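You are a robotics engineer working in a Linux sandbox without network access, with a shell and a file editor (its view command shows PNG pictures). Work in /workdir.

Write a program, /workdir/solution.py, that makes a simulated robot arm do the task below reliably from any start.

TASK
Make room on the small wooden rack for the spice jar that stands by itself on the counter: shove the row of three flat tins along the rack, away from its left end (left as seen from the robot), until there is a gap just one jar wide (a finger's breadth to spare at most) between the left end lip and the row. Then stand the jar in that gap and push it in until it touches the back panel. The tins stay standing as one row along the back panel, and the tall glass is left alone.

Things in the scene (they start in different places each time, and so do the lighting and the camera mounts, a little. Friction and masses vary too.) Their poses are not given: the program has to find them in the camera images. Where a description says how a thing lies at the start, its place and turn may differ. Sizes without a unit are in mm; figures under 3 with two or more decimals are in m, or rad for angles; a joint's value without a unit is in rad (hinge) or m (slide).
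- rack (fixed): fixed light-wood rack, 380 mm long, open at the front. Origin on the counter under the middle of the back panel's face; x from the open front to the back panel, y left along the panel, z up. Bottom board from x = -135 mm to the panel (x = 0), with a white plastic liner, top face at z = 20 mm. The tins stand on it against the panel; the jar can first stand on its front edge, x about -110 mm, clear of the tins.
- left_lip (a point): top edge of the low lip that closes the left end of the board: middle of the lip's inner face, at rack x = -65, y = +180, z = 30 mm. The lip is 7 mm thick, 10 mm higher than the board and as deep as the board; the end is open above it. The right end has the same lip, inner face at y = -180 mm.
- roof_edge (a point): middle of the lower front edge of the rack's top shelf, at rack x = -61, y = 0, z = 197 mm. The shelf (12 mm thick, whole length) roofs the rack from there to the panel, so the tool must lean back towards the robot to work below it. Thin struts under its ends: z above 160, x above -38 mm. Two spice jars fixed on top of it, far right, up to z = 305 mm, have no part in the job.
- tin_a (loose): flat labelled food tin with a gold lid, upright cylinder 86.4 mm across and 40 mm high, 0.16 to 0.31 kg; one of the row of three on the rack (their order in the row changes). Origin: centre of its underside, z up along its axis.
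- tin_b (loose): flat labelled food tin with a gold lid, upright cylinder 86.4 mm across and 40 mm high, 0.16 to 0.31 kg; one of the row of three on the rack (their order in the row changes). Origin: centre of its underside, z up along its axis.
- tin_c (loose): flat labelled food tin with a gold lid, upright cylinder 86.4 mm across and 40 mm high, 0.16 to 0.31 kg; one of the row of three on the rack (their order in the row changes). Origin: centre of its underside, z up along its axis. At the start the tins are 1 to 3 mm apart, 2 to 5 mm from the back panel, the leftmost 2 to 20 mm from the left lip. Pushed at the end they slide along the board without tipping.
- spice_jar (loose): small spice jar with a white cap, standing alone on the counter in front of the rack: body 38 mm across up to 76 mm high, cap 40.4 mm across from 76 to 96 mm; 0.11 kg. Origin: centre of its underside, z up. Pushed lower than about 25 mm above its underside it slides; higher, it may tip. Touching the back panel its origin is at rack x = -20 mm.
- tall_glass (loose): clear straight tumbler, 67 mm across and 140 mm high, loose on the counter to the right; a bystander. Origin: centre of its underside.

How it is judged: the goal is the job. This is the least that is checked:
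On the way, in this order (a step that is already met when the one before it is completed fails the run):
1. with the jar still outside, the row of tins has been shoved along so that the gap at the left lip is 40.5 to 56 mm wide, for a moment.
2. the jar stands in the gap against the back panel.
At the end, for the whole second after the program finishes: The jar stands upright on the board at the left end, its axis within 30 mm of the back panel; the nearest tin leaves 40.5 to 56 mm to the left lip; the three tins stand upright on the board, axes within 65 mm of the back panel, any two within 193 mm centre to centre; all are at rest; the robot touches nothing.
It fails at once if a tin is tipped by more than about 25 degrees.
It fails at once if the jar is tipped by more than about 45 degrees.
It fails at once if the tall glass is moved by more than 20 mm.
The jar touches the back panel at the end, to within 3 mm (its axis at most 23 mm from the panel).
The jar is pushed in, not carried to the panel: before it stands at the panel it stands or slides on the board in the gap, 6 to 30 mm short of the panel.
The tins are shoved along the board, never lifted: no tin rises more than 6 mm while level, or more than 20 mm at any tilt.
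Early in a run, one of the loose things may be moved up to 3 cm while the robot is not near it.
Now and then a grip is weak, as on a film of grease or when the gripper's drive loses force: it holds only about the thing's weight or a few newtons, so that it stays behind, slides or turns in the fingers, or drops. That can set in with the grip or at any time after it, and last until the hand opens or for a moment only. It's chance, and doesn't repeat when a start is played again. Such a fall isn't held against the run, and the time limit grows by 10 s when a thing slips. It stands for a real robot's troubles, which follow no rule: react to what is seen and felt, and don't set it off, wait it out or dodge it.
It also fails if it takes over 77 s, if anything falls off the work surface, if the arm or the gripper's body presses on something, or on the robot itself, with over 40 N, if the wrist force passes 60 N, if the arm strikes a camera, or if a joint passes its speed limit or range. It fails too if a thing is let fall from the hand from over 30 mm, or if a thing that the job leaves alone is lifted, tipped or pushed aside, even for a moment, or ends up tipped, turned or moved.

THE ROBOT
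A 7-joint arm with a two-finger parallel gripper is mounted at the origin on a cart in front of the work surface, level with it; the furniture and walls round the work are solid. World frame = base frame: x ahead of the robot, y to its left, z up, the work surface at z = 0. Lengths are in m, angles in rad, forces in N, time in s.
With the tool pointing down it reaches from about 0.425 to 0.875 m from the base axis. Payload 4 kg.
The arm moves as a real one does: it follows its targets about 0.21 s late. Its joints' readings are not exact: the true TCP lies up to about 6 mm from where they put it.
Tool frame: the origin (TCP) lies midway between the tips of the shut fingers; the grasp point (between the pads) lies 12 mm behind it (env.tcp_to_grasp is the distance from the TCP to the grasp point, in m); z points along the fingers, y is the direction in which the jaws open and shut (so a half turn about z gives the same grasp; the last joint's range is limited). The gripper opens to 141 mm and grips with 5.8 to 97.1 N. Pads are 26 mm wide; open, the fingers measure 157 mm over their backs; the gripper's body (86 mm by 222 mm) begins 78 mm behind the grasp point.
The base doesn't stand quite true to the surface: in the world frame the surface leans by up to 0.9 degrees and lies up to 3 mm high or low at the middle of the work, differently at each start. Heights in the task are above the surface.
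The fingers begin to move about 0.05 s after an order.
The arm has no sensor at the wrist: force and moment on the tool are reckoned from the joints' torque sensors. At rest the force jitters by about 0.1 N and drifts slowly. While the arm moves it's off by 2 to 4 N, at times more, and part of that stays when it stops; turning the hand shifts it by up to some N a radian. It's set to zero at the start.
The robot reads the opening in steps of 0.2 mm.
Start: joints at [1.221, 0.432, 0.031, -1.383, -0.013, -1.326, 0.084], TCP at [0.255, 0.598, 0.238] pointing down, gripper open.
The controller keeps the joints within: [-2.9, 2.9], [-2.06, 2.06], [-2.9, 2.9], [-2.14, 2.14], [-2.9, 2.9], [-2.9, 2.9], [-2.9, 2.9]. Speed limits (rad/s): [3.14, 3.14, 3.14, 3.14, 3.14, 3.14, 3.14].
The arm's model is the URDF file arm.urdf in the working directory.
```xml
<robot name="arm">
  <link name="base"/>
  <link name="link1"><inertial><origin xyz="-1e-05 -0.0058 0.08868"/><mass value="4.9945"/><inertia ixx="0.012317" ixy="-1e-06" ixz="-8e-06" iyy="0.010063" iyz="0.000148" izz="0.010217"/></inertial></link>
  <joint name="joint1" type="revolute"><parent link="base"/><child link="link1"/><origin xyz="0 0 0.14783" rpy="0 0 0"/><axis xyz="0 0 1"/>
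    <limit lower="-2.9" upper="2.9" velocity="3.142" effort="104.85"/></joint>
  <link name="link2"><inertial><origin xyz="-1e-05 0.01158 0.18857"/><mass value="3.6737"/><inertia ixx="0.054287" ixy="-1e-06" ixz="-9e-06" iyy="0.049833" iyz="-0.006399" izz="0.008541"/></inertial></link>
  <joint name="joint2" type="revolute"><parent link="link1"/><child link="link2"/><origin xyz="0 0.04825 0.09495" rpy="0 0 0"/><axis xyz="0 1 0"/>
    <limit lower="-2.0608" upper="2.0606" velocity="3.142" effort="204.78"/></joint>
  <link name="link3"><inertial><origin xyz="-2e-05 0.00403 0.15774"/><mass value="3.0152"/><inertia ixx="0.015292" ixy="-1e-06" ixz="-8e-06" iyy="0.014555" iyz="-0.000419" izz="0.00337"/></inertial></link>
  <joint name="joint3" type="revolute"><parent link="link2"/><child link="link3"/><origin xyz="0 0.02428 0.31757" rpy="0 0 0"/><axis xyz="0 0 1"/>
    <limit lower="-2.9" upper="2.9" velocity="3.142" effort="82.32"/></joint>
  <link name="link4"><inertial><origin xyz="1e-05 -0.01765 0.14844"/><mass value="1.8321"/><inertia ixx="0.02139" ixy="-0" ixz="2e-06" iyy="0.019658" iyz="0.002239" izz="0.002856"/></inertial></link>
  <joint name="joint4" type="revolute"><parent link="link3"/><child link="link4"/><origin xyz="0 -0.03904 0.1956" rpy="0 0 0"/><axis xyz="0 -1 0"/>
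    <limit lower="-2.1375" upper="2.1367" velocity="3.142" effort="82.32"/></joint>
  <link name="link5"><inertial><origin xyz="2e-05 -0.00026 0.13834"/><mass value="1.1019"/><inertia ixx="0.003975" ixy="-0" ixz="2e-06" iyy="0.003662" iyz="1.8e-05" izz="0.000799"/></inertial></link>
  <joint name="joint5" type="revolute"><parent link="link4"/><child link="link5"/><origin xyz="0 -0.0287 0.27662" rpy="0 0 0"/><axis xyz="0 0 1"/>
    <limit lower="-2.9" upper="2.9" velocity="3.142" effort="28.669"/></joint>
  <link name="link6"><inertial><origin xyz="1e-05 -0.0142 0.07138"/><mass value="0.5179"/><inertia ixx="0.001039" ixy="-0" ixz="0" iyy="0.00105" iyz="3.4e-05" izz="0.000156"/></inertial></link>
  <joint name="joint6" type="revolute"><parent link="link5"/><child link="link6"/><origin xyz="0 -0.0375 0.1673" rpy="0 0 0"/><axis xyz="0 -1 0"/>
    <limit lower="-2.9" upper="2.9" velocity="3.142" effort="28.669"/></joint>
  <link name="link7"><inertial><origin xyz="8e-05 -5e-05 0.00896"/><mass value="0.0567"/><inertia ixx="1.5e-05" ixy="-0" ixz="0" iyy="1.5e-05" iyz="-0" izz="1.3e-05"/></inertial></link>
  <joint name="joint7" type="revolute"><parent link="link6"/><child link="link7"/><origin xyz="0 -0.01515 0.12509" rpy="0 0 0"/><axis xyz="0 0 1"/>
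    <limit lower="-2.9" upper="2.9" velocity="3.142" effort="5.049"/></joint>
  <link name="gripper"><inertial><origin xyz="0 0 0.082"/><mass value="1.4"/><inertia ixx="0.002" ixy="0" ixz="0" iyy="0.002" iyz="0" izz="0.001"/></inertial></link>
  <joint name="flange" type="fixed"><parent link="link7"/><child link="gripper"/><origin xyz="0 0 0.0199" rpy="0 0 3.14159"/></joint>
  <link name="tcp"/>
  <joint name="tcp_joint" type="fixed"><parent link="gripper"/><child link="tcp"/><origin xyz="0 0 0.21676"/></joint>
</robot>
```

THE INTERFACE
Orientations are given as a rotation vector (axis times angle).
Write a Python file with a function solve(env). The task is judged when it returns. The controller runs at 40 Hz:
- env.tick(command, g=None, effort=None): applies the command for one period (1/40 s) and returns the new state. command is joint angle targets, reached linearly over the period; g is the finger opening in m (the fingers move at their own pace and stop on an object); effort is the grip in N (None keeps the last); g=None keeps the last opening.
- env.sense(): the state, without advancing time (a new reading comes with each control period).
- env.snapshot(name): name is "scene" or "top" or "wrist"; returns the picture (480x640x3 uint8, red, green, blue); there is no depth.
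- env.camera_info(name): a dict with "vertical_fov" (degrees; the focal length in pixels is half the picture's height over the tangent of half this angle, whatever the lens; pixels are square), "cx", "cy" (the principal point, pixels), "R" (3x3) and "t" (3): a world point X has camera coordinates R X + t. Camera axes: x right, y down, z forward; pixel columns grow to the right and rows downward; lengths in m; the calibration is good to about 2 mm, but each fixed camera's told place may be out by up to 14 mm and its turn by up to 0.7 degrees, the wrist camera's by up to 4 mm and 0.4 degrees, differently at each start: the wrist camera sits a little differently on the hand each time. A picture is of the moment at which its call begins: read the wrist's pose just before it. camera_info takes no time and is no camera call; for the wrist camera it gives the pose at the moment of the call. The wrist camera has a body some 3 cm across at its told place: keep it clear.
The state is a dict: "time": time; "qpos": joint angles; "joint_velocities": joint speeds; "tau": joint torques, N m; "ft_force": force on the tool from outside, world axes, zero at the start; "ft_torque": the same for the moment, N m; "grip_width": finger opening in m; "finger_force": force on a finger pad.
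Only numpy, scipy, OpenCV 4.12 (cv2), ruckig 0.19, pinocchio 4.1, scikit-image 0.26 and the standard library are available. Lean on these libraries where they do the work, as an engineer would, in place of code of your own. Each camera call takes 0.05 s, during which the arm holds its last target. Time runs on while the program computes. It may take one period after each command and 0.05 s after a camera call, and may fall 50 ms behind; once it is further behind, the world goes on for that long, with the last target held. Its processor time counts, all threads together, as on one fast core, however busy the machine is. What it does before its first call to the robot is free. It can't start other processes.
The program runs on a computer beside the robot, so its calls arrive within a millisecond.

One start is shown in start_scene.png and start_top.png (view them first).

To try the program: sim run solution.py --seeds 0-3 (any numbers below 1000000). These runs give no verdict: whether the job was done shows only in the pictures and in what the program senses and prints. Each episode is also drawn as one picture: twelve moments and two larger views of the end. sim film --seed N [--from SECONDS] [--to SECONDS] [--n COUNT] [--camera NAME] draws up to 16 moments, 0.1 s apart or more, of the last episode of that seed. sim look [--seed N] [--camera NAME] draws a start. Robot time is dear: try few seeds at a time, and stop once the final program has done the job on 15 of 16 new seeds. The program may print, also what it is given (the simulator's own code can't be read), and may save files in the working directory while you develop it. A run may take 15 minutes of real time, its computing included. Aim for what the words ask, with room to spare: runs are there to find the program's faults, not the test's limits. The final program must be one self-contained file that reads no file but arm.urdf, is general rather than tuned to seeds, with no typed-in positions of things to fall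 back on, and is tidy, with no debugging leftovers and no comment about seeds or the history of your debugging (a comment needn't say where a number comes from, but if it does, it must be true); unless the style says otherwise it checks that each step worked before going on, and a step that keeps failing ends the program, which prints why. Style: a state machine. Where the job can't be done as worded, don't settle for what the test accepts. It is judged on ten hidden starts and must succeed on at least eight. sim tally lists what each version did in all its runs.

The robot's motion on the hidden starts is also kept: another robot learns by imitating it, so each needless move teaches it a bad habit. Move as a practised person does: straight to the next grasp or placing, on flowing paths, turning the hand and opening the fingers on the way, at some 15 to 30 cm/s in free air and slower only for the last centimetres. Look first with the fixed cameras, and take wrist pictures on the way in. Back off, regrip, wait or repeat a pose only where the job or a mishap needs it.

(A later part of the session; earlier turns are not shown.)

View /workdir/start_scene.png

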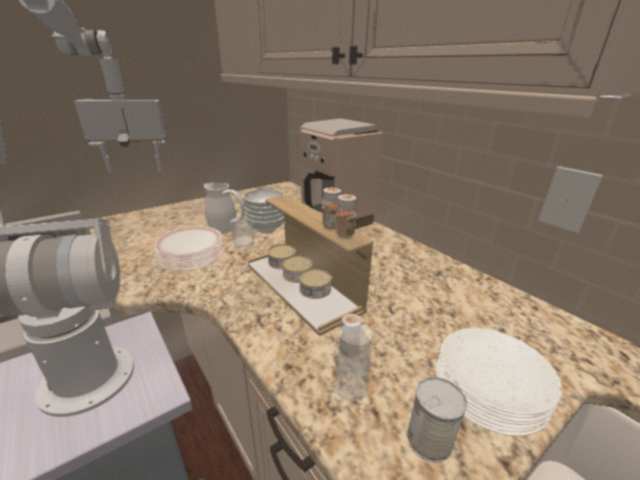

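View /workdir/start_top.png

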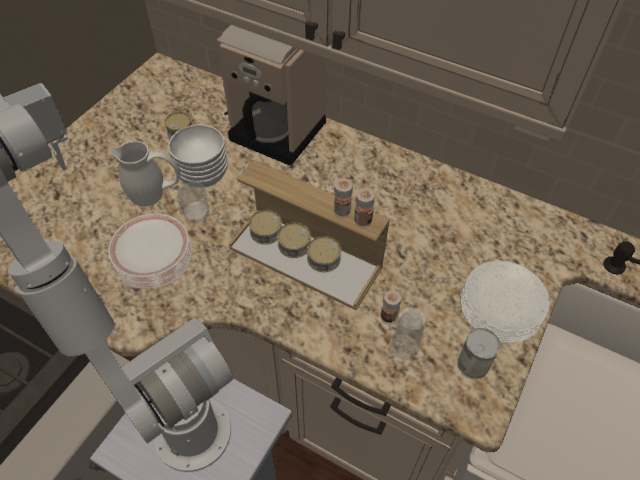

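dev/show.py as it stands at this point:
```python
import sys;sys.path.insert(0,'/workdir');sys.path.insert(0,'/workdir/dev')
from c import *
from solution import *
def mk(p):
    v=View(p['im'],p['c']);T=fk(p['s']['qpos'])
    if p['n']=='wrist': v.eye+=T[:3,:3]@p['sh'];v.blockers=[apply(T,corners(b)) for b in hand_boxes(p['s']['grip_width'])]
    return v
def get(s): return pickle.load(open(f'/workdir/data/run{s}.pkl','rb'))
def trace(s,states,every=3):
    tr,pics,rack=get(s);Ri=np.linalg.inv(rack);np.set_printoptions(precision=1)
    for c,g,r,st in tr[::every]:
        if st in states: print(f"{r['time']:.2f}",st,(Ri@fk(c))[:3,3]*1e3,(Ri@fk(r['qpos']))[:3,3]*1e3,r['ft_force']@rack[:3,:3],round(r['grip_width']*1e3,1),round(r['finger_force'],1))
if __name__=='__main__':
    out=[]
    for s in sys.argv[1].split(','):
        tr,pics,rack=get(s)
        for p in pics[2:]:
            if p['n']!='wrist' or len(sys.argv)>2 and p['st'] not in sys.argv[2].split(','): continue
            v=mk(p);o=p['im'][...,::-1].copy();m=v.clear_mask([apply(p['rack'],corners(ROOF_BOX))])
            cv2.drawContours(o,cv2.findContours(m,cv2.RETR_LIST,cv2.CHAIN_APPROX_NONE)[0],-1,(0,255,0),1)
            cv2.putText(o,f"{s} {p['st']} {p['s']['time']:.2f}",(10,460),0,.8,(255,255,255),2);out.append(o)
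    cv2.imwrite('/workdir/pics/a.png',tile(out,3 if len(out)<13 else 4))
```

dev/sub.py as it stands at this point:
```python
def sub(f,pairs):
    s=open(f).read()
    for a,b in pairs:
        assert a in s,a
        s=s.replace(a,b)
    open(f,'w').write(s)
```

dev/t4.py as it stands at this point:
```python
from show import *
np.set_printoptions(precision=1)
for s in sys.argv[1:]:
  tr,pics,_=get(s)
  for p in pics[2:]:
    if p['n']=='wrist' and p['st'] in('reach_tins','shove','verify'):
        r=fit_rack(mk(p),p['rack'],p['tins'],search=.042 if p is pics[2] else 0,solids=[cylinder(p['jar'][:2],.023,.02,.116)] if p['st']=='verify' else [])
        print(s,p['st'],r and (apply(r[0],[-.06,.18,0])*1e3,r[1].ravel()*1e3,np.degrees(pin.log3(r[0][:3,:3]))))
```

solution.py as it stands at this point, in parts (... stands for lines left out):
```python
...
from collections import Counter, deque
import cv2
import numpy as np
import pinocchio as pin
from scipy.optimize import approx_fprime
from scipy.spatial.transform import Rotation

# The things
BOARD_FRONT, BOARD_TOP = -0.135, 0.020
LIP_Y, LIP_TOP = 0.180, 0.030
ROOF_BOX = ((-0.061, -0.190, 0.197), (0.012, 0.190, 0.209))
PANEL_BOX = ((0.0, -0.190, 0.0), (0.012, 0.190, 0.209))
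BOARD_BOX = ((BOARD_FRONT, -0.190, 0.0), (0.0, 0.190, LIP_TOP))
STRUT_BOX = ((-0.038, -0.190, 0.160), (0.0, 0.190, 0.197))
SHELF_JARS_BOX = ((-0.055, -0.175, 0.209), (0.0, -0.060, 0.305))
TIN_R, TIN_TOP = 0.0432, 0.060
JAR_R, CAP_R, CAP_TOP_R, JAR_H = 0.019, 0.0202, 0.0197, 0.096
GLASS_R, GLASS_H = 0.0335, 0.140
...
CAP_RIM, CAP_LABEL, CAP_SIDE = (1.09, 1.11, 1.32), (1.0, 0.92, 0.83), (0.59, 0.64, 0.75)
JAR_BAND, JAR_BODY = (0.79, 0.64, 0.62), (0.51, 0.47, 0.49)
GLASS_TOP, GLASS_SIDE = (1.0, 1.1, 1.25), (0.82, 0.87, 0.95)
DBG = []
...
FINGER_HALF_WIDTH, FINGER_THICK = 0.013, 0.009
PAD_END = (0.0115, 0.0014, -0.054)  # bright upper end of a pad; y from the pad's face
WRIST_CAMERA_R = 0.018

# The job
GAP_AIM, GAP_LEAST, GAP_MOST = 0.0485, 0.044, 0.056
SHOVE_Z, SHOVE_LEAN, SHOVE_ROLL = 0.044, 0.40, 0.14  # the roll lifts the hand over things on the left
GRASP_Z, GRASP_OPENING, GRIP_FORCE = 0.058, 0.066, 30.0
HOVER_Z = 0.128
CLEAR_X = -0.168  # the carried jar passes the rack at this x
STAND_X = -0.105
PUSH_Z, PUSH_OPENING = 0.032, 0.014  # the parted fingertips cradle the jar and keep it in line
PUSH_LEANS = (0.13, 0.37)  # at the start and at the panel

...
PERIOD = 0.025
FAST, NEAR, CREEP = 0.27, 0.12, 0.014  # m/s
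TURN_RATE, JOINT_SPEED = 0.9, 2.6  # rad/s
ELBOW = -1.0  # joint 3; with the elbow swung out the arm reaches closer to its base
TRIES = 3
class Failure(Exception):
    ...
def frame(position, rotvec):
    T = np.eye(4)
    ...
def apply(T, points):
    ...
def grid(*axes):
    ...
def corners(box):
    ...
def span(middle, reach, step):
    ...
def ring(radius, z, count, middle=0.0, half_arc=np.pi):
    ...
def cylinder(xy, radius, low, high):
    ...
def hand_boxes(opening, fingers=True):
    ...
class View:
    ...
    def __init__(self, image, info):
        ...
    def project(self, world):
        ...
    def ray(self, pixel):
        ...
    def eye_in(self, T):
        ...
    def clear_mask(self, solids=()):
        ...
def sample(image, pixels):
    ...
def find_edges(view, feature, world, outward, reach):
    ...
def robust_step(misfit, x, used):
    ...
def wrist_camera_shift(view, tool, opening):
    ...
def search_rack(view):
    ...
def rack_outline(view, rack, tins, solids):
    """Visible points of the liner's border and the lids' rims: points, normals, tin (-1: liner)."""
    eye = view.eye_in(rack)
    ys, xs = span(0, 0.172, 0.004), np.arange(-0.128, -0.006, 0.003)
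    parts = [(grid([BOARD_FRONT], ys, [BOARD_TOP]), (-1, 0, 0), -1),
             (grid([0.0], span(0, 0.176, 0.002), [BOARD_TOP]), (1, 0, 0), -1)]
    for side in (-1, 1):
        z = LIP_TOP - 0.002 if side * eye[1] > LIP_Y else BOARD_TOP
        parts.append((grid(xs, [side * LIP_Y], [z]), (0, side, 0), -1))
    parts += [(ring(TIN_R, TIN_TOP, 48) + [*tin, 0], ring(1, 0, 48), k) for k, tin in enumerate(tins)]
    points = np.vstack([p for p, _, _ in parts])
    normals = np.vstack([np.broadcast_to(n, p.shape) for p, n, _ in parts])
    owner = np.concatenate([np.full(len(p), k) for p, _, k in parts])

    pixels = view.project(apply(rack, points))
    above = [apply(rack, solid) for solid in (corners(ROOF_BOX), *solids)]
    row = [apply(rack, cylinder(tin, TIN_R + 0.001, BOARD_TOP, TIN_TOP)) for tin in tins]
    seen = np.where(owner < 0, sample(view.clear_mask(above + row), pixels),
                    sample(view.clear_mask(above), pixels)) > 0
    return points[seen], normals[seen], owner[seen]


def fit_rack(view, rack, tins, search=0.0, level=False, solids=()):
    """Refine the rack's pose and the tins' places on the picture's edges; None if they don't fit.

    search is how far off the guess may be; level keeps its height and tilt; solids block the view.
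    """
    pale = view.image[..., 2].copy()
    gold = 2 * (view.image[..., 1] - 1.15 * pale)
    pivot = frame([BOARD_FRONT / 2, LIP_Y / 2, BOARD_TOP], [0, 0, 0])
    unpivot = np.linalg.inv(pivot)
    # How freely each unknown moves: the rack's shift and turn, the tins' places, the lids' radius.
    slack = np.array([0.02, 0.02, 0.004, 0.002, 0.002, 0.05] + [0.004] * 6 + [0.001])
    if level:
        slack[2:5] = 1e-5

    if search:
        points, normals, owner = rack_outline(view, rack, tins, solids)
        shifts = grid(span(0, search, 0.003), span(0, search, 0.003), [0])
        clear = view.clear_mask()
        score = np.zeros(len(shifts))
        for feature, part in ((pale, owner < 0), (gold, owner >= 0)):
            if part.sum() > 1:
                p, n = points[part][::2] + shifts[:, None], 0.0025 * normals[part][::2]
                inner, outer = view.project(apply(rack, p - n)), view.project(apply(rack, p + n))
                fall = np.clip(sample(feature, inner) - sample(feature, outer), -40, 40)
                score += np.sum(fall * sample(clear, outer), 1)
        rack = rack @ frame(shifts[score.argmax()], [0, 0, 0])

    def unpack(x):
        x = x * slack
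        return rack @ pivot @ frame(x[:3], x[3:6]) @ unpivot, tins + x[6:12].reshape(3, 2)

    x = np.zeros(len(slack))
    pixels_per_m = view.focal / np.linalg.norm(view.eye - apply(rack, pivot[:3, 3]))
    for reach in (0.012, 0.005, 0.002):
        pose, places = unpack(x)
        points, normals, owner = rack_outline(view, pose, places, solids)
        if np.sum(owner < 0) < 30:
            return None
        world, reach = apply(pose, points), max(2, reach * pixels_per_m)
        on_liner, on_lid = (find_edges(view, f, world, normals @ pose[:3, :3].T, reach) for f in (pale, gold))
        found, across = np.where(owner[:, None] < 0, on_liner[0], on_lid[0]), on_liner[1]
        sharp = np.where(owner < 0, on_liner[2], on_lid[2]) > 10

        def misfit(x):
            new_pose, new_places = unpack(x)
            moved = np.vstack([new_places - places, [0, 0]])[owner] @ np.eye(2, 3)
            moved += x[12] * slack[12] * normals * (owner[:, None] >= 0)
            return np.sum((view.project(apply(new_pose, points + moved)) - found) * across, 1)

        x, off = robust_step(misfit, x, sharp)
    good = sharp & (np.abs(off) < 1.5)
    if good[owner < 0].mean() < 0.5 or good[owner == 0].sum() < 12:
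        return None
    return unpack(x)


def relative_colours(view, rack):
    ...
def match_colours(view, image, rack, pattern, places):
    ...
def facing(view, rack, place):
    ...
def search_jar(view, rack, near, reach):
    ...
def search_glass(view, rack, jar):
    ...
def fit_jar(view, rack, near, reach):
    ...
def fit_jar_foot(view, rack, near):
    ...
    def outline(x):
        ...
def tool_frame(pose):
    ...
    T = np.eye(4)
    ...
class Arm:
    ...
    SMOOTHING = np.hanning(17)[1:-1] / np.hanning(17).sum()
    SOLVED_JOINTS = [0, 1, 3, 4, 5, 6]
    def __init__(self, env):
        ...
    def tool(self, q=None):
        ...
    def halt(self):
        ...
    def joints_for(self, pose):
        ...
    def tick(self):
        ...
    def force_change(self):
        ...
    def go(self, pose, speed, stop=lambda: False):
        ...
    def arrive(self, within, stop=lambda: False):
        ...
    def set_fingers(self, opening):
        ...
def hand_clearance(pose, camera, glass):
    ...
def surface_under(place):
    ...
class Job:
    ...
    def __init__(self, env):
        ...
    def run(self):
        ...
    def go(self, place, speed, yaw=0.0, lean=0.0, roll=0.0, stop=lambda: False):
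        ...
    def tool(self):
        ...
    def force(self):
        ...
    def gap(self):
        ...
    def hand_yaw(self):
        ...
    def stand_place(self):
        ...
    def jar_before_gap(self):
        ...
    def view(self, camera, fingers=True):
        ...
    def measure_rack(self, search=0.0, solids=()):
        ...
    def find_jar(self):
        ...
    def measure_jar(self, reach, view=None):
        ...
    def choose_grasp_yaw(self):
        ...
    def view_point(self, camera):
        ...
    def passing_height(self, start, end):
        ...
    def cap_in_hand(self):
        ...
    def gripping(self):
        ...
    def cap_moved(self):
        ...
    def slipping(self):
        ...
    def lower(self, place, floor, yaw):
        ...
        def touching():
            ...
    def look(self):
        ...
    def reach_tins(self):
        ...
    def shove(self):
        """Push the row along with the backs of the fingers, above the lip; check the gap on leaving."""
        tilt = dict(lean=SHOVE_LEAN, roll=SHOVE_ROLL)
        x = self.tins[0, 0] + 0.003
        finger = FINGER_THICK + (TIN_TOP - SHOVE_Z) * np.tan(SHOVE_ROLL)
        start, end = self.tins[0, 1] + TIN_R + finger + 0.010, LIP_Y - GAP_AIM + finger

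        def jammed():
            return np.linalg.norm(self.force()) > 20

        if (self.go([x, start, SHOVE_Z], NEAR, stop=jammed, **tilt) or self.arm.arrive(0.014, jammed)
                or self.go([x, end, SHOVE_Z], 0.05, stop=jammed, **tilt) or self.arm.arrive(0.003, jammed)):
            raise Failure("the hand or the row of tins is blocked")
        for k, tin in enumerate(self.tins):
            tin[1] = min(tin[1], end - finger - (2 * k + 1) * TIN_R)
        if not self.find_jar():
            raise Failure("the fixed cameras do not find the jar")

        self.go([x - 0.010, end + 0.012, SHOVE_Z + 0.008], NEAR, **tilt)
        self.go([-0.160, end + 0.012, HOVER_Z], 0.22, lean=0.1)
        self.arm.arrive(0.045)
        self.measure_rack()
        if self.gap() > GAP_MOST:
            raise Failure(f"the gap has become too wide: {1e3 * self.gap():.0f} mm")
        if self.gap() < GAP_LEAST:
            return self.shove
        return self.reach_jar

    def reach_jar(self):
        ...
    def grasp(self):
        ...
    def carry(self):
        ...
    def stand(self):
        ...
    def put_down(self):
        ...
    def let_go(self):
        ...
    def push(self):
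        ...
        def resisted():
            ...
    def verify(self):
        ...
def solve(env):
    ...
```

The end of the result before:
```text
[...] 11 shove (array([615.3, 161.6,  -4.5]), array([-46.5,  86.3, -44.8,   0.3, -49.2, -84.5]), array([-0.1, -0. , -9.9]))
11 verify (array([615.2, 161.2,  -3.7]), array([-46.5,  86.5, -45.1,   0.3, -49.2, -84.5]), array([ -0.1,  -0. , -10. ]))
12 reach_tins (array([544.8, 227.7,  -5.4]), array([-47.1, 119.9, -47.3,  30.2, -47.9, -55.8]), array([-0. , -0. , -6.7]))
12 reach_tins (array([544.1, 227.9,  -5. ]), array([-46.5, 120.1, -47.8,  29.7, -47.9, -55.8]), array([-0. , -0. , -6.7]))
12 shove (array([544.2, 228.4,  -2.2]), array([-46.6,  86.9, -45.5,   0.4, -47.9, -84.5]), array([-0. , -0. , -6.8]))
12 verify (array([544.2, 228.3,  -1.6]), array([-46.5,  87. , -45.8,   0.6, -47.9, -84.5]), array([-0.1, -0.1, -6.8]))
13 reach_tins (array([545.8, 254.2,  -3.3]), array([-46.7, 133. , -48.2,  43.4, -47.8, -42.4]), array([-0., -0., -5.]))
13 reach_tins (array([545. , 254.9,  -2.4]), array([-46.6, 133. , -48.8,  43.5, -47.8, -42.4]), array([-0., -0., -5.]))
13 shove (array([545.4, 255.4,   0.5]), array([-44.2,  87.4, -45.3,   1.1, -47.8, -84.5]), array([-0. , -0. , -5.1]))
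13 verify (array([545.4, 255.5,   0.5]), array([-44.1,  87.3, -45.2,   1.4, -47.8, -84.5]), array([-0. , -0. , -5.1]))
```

```bash
cd /workdir/dev; cat > t5.py <<'E'
from show import *
import solution as S
from scipy.optimize import least_squares
np.set_printoptions(precision=2)
def joint(views,rack,tins,label):
    obs=[]
    for v in views:
        r,t=fit_rack(v,rack,tins,search=.042) or (None,None)
        if r is None: continue
        P,N,O=rack_outline(v,r,t,());pale=v.image[...,2].copy();gold=2*(v.image[...,1]-1.15*pale)
        a,b=(find_edges(v,f,apply(r,P),N@r[:3,:3].T,3) for f in(pale,gold))
        F=np.where(O[:,None]<0,a[0],b[0]);ok=np.where(O<0,a[2],b[2])>10
        def res(x):
            x=x*1e-3;Q=P+np.vstack([x[4:10].reshape(3,2),[0,0]])[O]@np.eye(2,3)+N*(O>=0)[:,None]*x[10]+N*((O<0)&(N[:,0]>0))[:,None]*x[11]
            return np.r_[np.sum((v.project(apply(r@frame(x[:3],[0,0,x[3]]),Q))-F)*a[1],1)*ok,x*20]
        x=least_squares(res,np.zeros(12),loss='soft_l1',f_scale=.5).x
        print(label,'z',round(r[2,3]*1e3,1),'dz',x[2].round(1),'radius',x[10].round(2),'back',x[11].round(2),'nback',((O<0)&(N[:,0]>0)).sum(),'lips',((O<0)&(N[:,1]>0)).sum(),((O<0)&(N[:,1]<0)).sum())
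for i,fn in enumerate(('0.70','0.66')):
    d=load(i);sh=wrist_camera_shift(View(*d['wrist']),fk(d['s']['qpos']),d['s']['grip_width']);tv=View(*d['top']);r=fit_rack(tv,*search_rack(tv),level=True)
    T,log,tr=pickle.load(open(f'../data/ex_{fn}.pkl','rb'))
    joint([mk(dict(im=d['wrist'][0],c=d['wrist'][1],s=d['s'],n='wrist',sh=sh)) for d in log[7:]],*r,i)
out=[]
for s in(10,11):
    for p in get(s)[1]:
        if p['n']=='wrist' and p['st'] in('shove','reach_tins'):
            v=mk(p);r=fit_rack(v,p['rack'],p['tins'],search=.042*(len(out)%4==0)) or (p['rack'],p['tins']);o=p['im'][...,::-1].copy()
            for u in v.project(apply(r[0],rack_outline(v,*r,())[0])): cv2.circle(o,tuple(np.round(u).astype(int)),1,(0,0,255),-1)
            out.append(o[:380,100:600])
cv2.imwrite('../pics/a.png',tile(out,4))
E
python3 t5.py
```

View /workdir/pics/a.png

```text
0 z 0.9 dz 0.0 radius 0.18 back 0.0 nback 0 lips 17 29
0 z 0.8 dz -0.0 radius -0.26 back 0.0 nback 0 lips 17 35
0 z -1.2 dz 0.9 radius 0.26 back -1.9 nback 56 lips 19 41
1 z -2.4 dz -0.0 radius -0.05 back 0.0 nback 0 lips 22 24
1 z -2.8 dz -0.0 radius -0.2 back 0.0 nback 0 lips 22 32
1 z -4.7 dz 0.7 radius 0.11 back -2.77 nback 48 lips 23 41
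```

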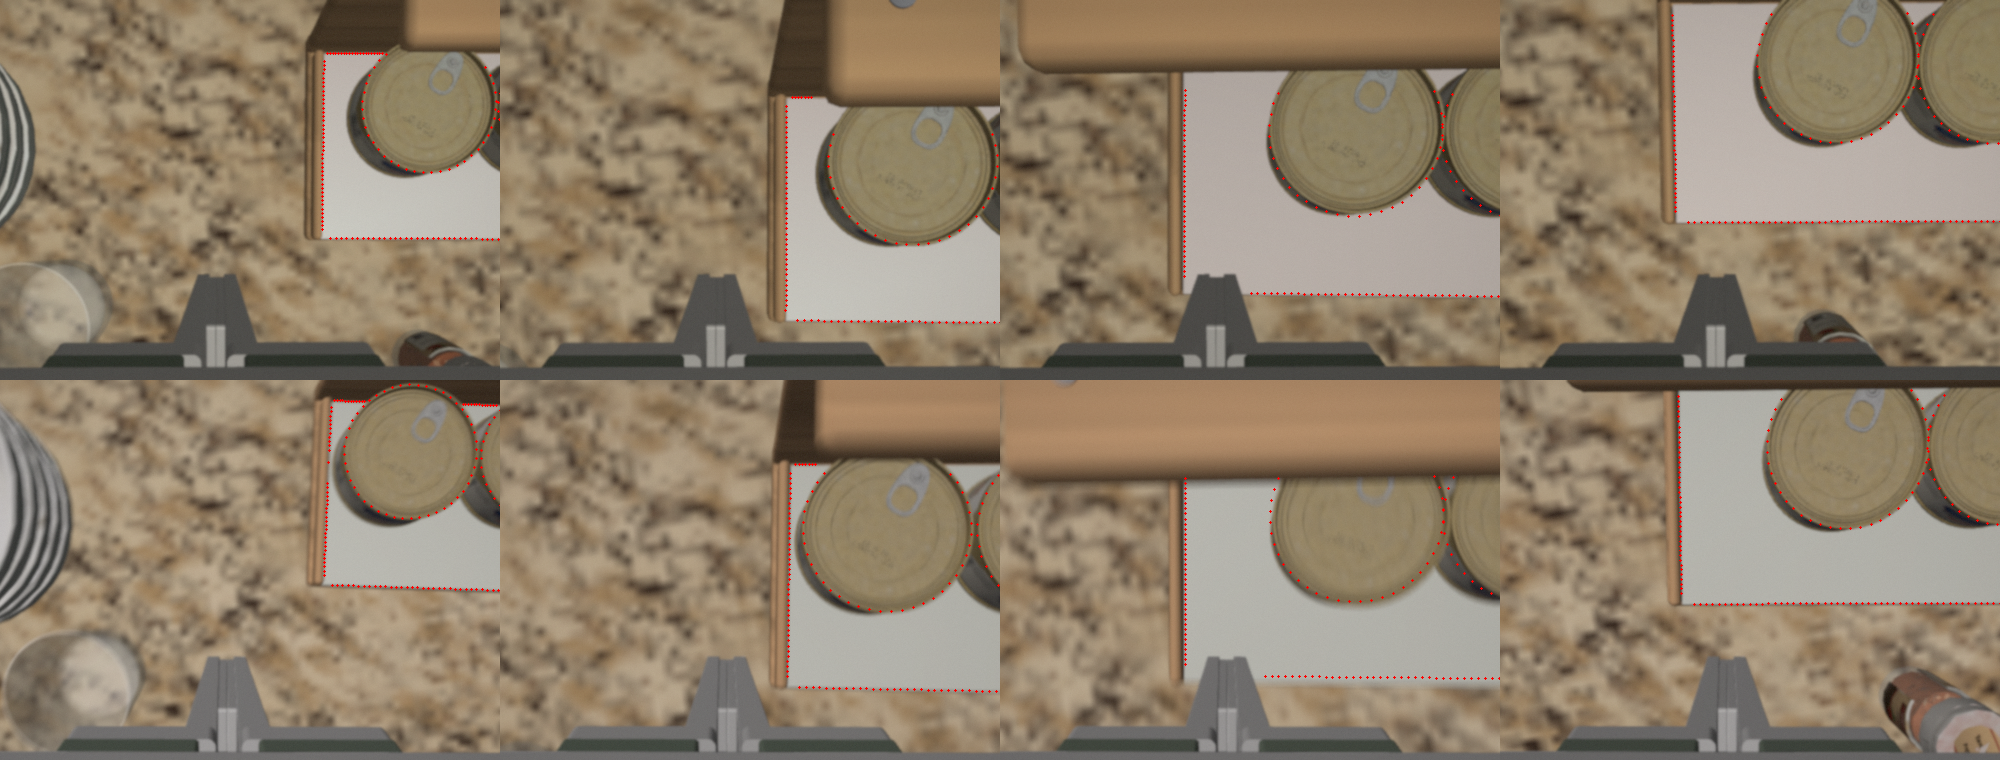

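```bash
cd /workdir; python3 - <<'E'
import sys;sys.path.insert(0,'dev')
from sub import sub
sub('dev/head.py',[("LIP_Y, LIP_TOP =","LINER_FRONT, LINER_BACK = -0.134, -0.001\nLIP_Y, LIP_TOP ="),
("grid([BOARD_FRONT], ys","grid([LINER_FRONT], ys"),("grid([0.0], span(0, 0.176","grid([LINER_BACK], span(0, 0.176"),
("[0.004] * 6 + [0.001]","[0.004] * 6 + [0.0003]"),
("ring(TIN_R, TIN_TOP, 48) + [*tin, 0], ring(1, 0, 48)","ring(TIN_R, TIN_TOP, 64) + [*tin, 0], ring(1, 0, 64)"),
("on_lid[2]) > 10","on_lid[2]) > 7"),("good = sharp & (np.abs(off) < 1.5)","good = sharp & (np.abs(off) < 2)\n    DBG.extend([good[owner < 0].mean(), good[owner == 0].sum()])"),
("GRIP_FORCE = 0.058","GRIP_FORCE = 0.064")])
sub('dev/tail.py',[("self.arm.arrive(0.045)","self.arm.arrive(0.032)")])
E
cat dev/head.py dev/mid.py dev/tail.py > solution.py; cd dev; sed -i 's/np.degrees(pin.log3(r\[0\]\[:3,:3\]))))/),np.array(DBG[-2:]))/' t4.py; python3 t4.py 8 9 10 11 12 13
```

```text
8 reach_tins (array([527.2,  67.5,  -1.2]), array([-46.4, 124.1, -47.1,  35.9, -47.5, -53.4])) [ 1. 38.]
8 reach_tins (array([526.8,  67.9,  -1.4]), array([-45.7, 124.1, -47.5,  35. , -47.5, -53.4])) [ 1. 35.]
8 shove (array([525.2,  67.8,  -0.9]), array([-45.3,  88.3, -44.4,   1. , -47.5, -84.5])) [ 1. 14.]
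8 verify (array([526.3,  68.1,  -1.8]), array([-44.3,  86.6, -44.6,   1. , -47.5, -84.5])) [ 1. 37.]
9 reach_tins (array([518. , 182.7,  -2. ]), array([-46.4, 133.4, -47.4,  44.5, -48.7, -43.7])) [ 1. 45.]
9 reach_tins (array([517.1, 182.9,  -2.6]), array([-46.2, 133.3, -48.5,  44.1, -48.7, -43.7])) [ 1. 43.]
9 shove (array([515.3, 182.8,  -2.3]), array([-43.6,  86.4, -43.9,   0.3, -48.7, -84.5])) [ 1. 33.]
9 verify (array([516.3, 183. ,  -2.4]), array([-44. ,  86.4, -44.4,   0.9, -48.7, -84.5])) [ 1. 39.]
10 reach_tins (array([598.1, 148.2,   0.9]), array([-46.5, 119.1, -47.5,  32.7, -47.2, -57.2])) [ 1. 43.]
10 reach_tins (array([597.5, 147.9,   1.3]), array([-46.2, 119.4, -46.6,  33.1, -47.2, -57.2])) [ 1. 37.]
10 shove (array([596.5, 148.3,  -0.4]), array([-43.4,  87.6, -44. ,   2.3, -47.2, -84.5])) [ 1. 33.]
10 shove (array([597. , 148.5,  -0.4]), array([-43.5,  87.8, -44.5,   2.4, -47.2, -84.5])) [ 1. 41.]
10 verify (array([596.8, 148.1,   0.3]), array([-43.6,  87.9, -44. ,   2.9, -47.2, -84.5])) [ 1. 39.]
11 reach_tins (array([615.6, 160.4,  -2.4]), array([-47.9, 134. , -47.9,  45.9, -49.2, -45.2])) [ 1. 56.]
11 reach_tins (array([615.5, 161.3,  -3.2]), array([-47.8, 133.9, -48. ,  45.9, -49.2, -45.2])) [ 1. 46.]
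11 shove (array([610.8, 161.8,  -1.4]), array([-43.5,  88.6, -41.6,   2.5, -49.2, -84.5])) [ 1. 17.]
11 shove (array([614.4, 161.6,  -3.4]), array([-45.9,  86.7, -44. ,   1.2, -49.2, -84.5])) [ 1. 42.]
11 verify (array([614.3, 161.3,  -2.8]), array([-45.9,  86.8, -44. ,   1.6, -49.2, -84.5])) [ 1. 39.]
12 reach_tins (array([544.2, 229. ,  -0.3]), array([-47.6, 121. , -48.3,  34.1, -47.9, -55.8])) [ 1. 48.]
12 reach_tins (array([543.8, 228.4,  -0.7]), array([-46.9, 121.1, -48.7,  32.4, -47.9, -55.8])) [ 1. 38.]
12 shove (array([543.4, 228.3,  -1.1]), array([-45.9,  87.3, -45. ,   1.3, -47.9, -84.5])) [ 1. 38.]
12 verify (array([543.4, 228.3,   0.2]), array([-46.1,  87.7, -44.9,   2.9, -47.9, -84.5])) [ 1. 44.]
13 reach_tins (array([545.6, 255.6,   1.8]), array([-46.9, 133.8, -48.6,  45.6, -47.8, -42.4])) [ 1. 48.]
13 reach_tins (array([544.9, 255.7,   1.8]), array([-47. , 133.8, -49.6,  45.5, -47.8, -42.4])) [ 1. 45.]
13 shove (array([544.5, 255.5,   0.6]), array([-43.3,  87.4, -44.3,   1.3, -47.8, -84.5])) [ 1. 35.]
13 verify (array([544.4, 255.6,   0.8]), array([-43.3,  87.4, -44.3,   1.5, -47.8, -84.5])) [ 1. 42.]
```

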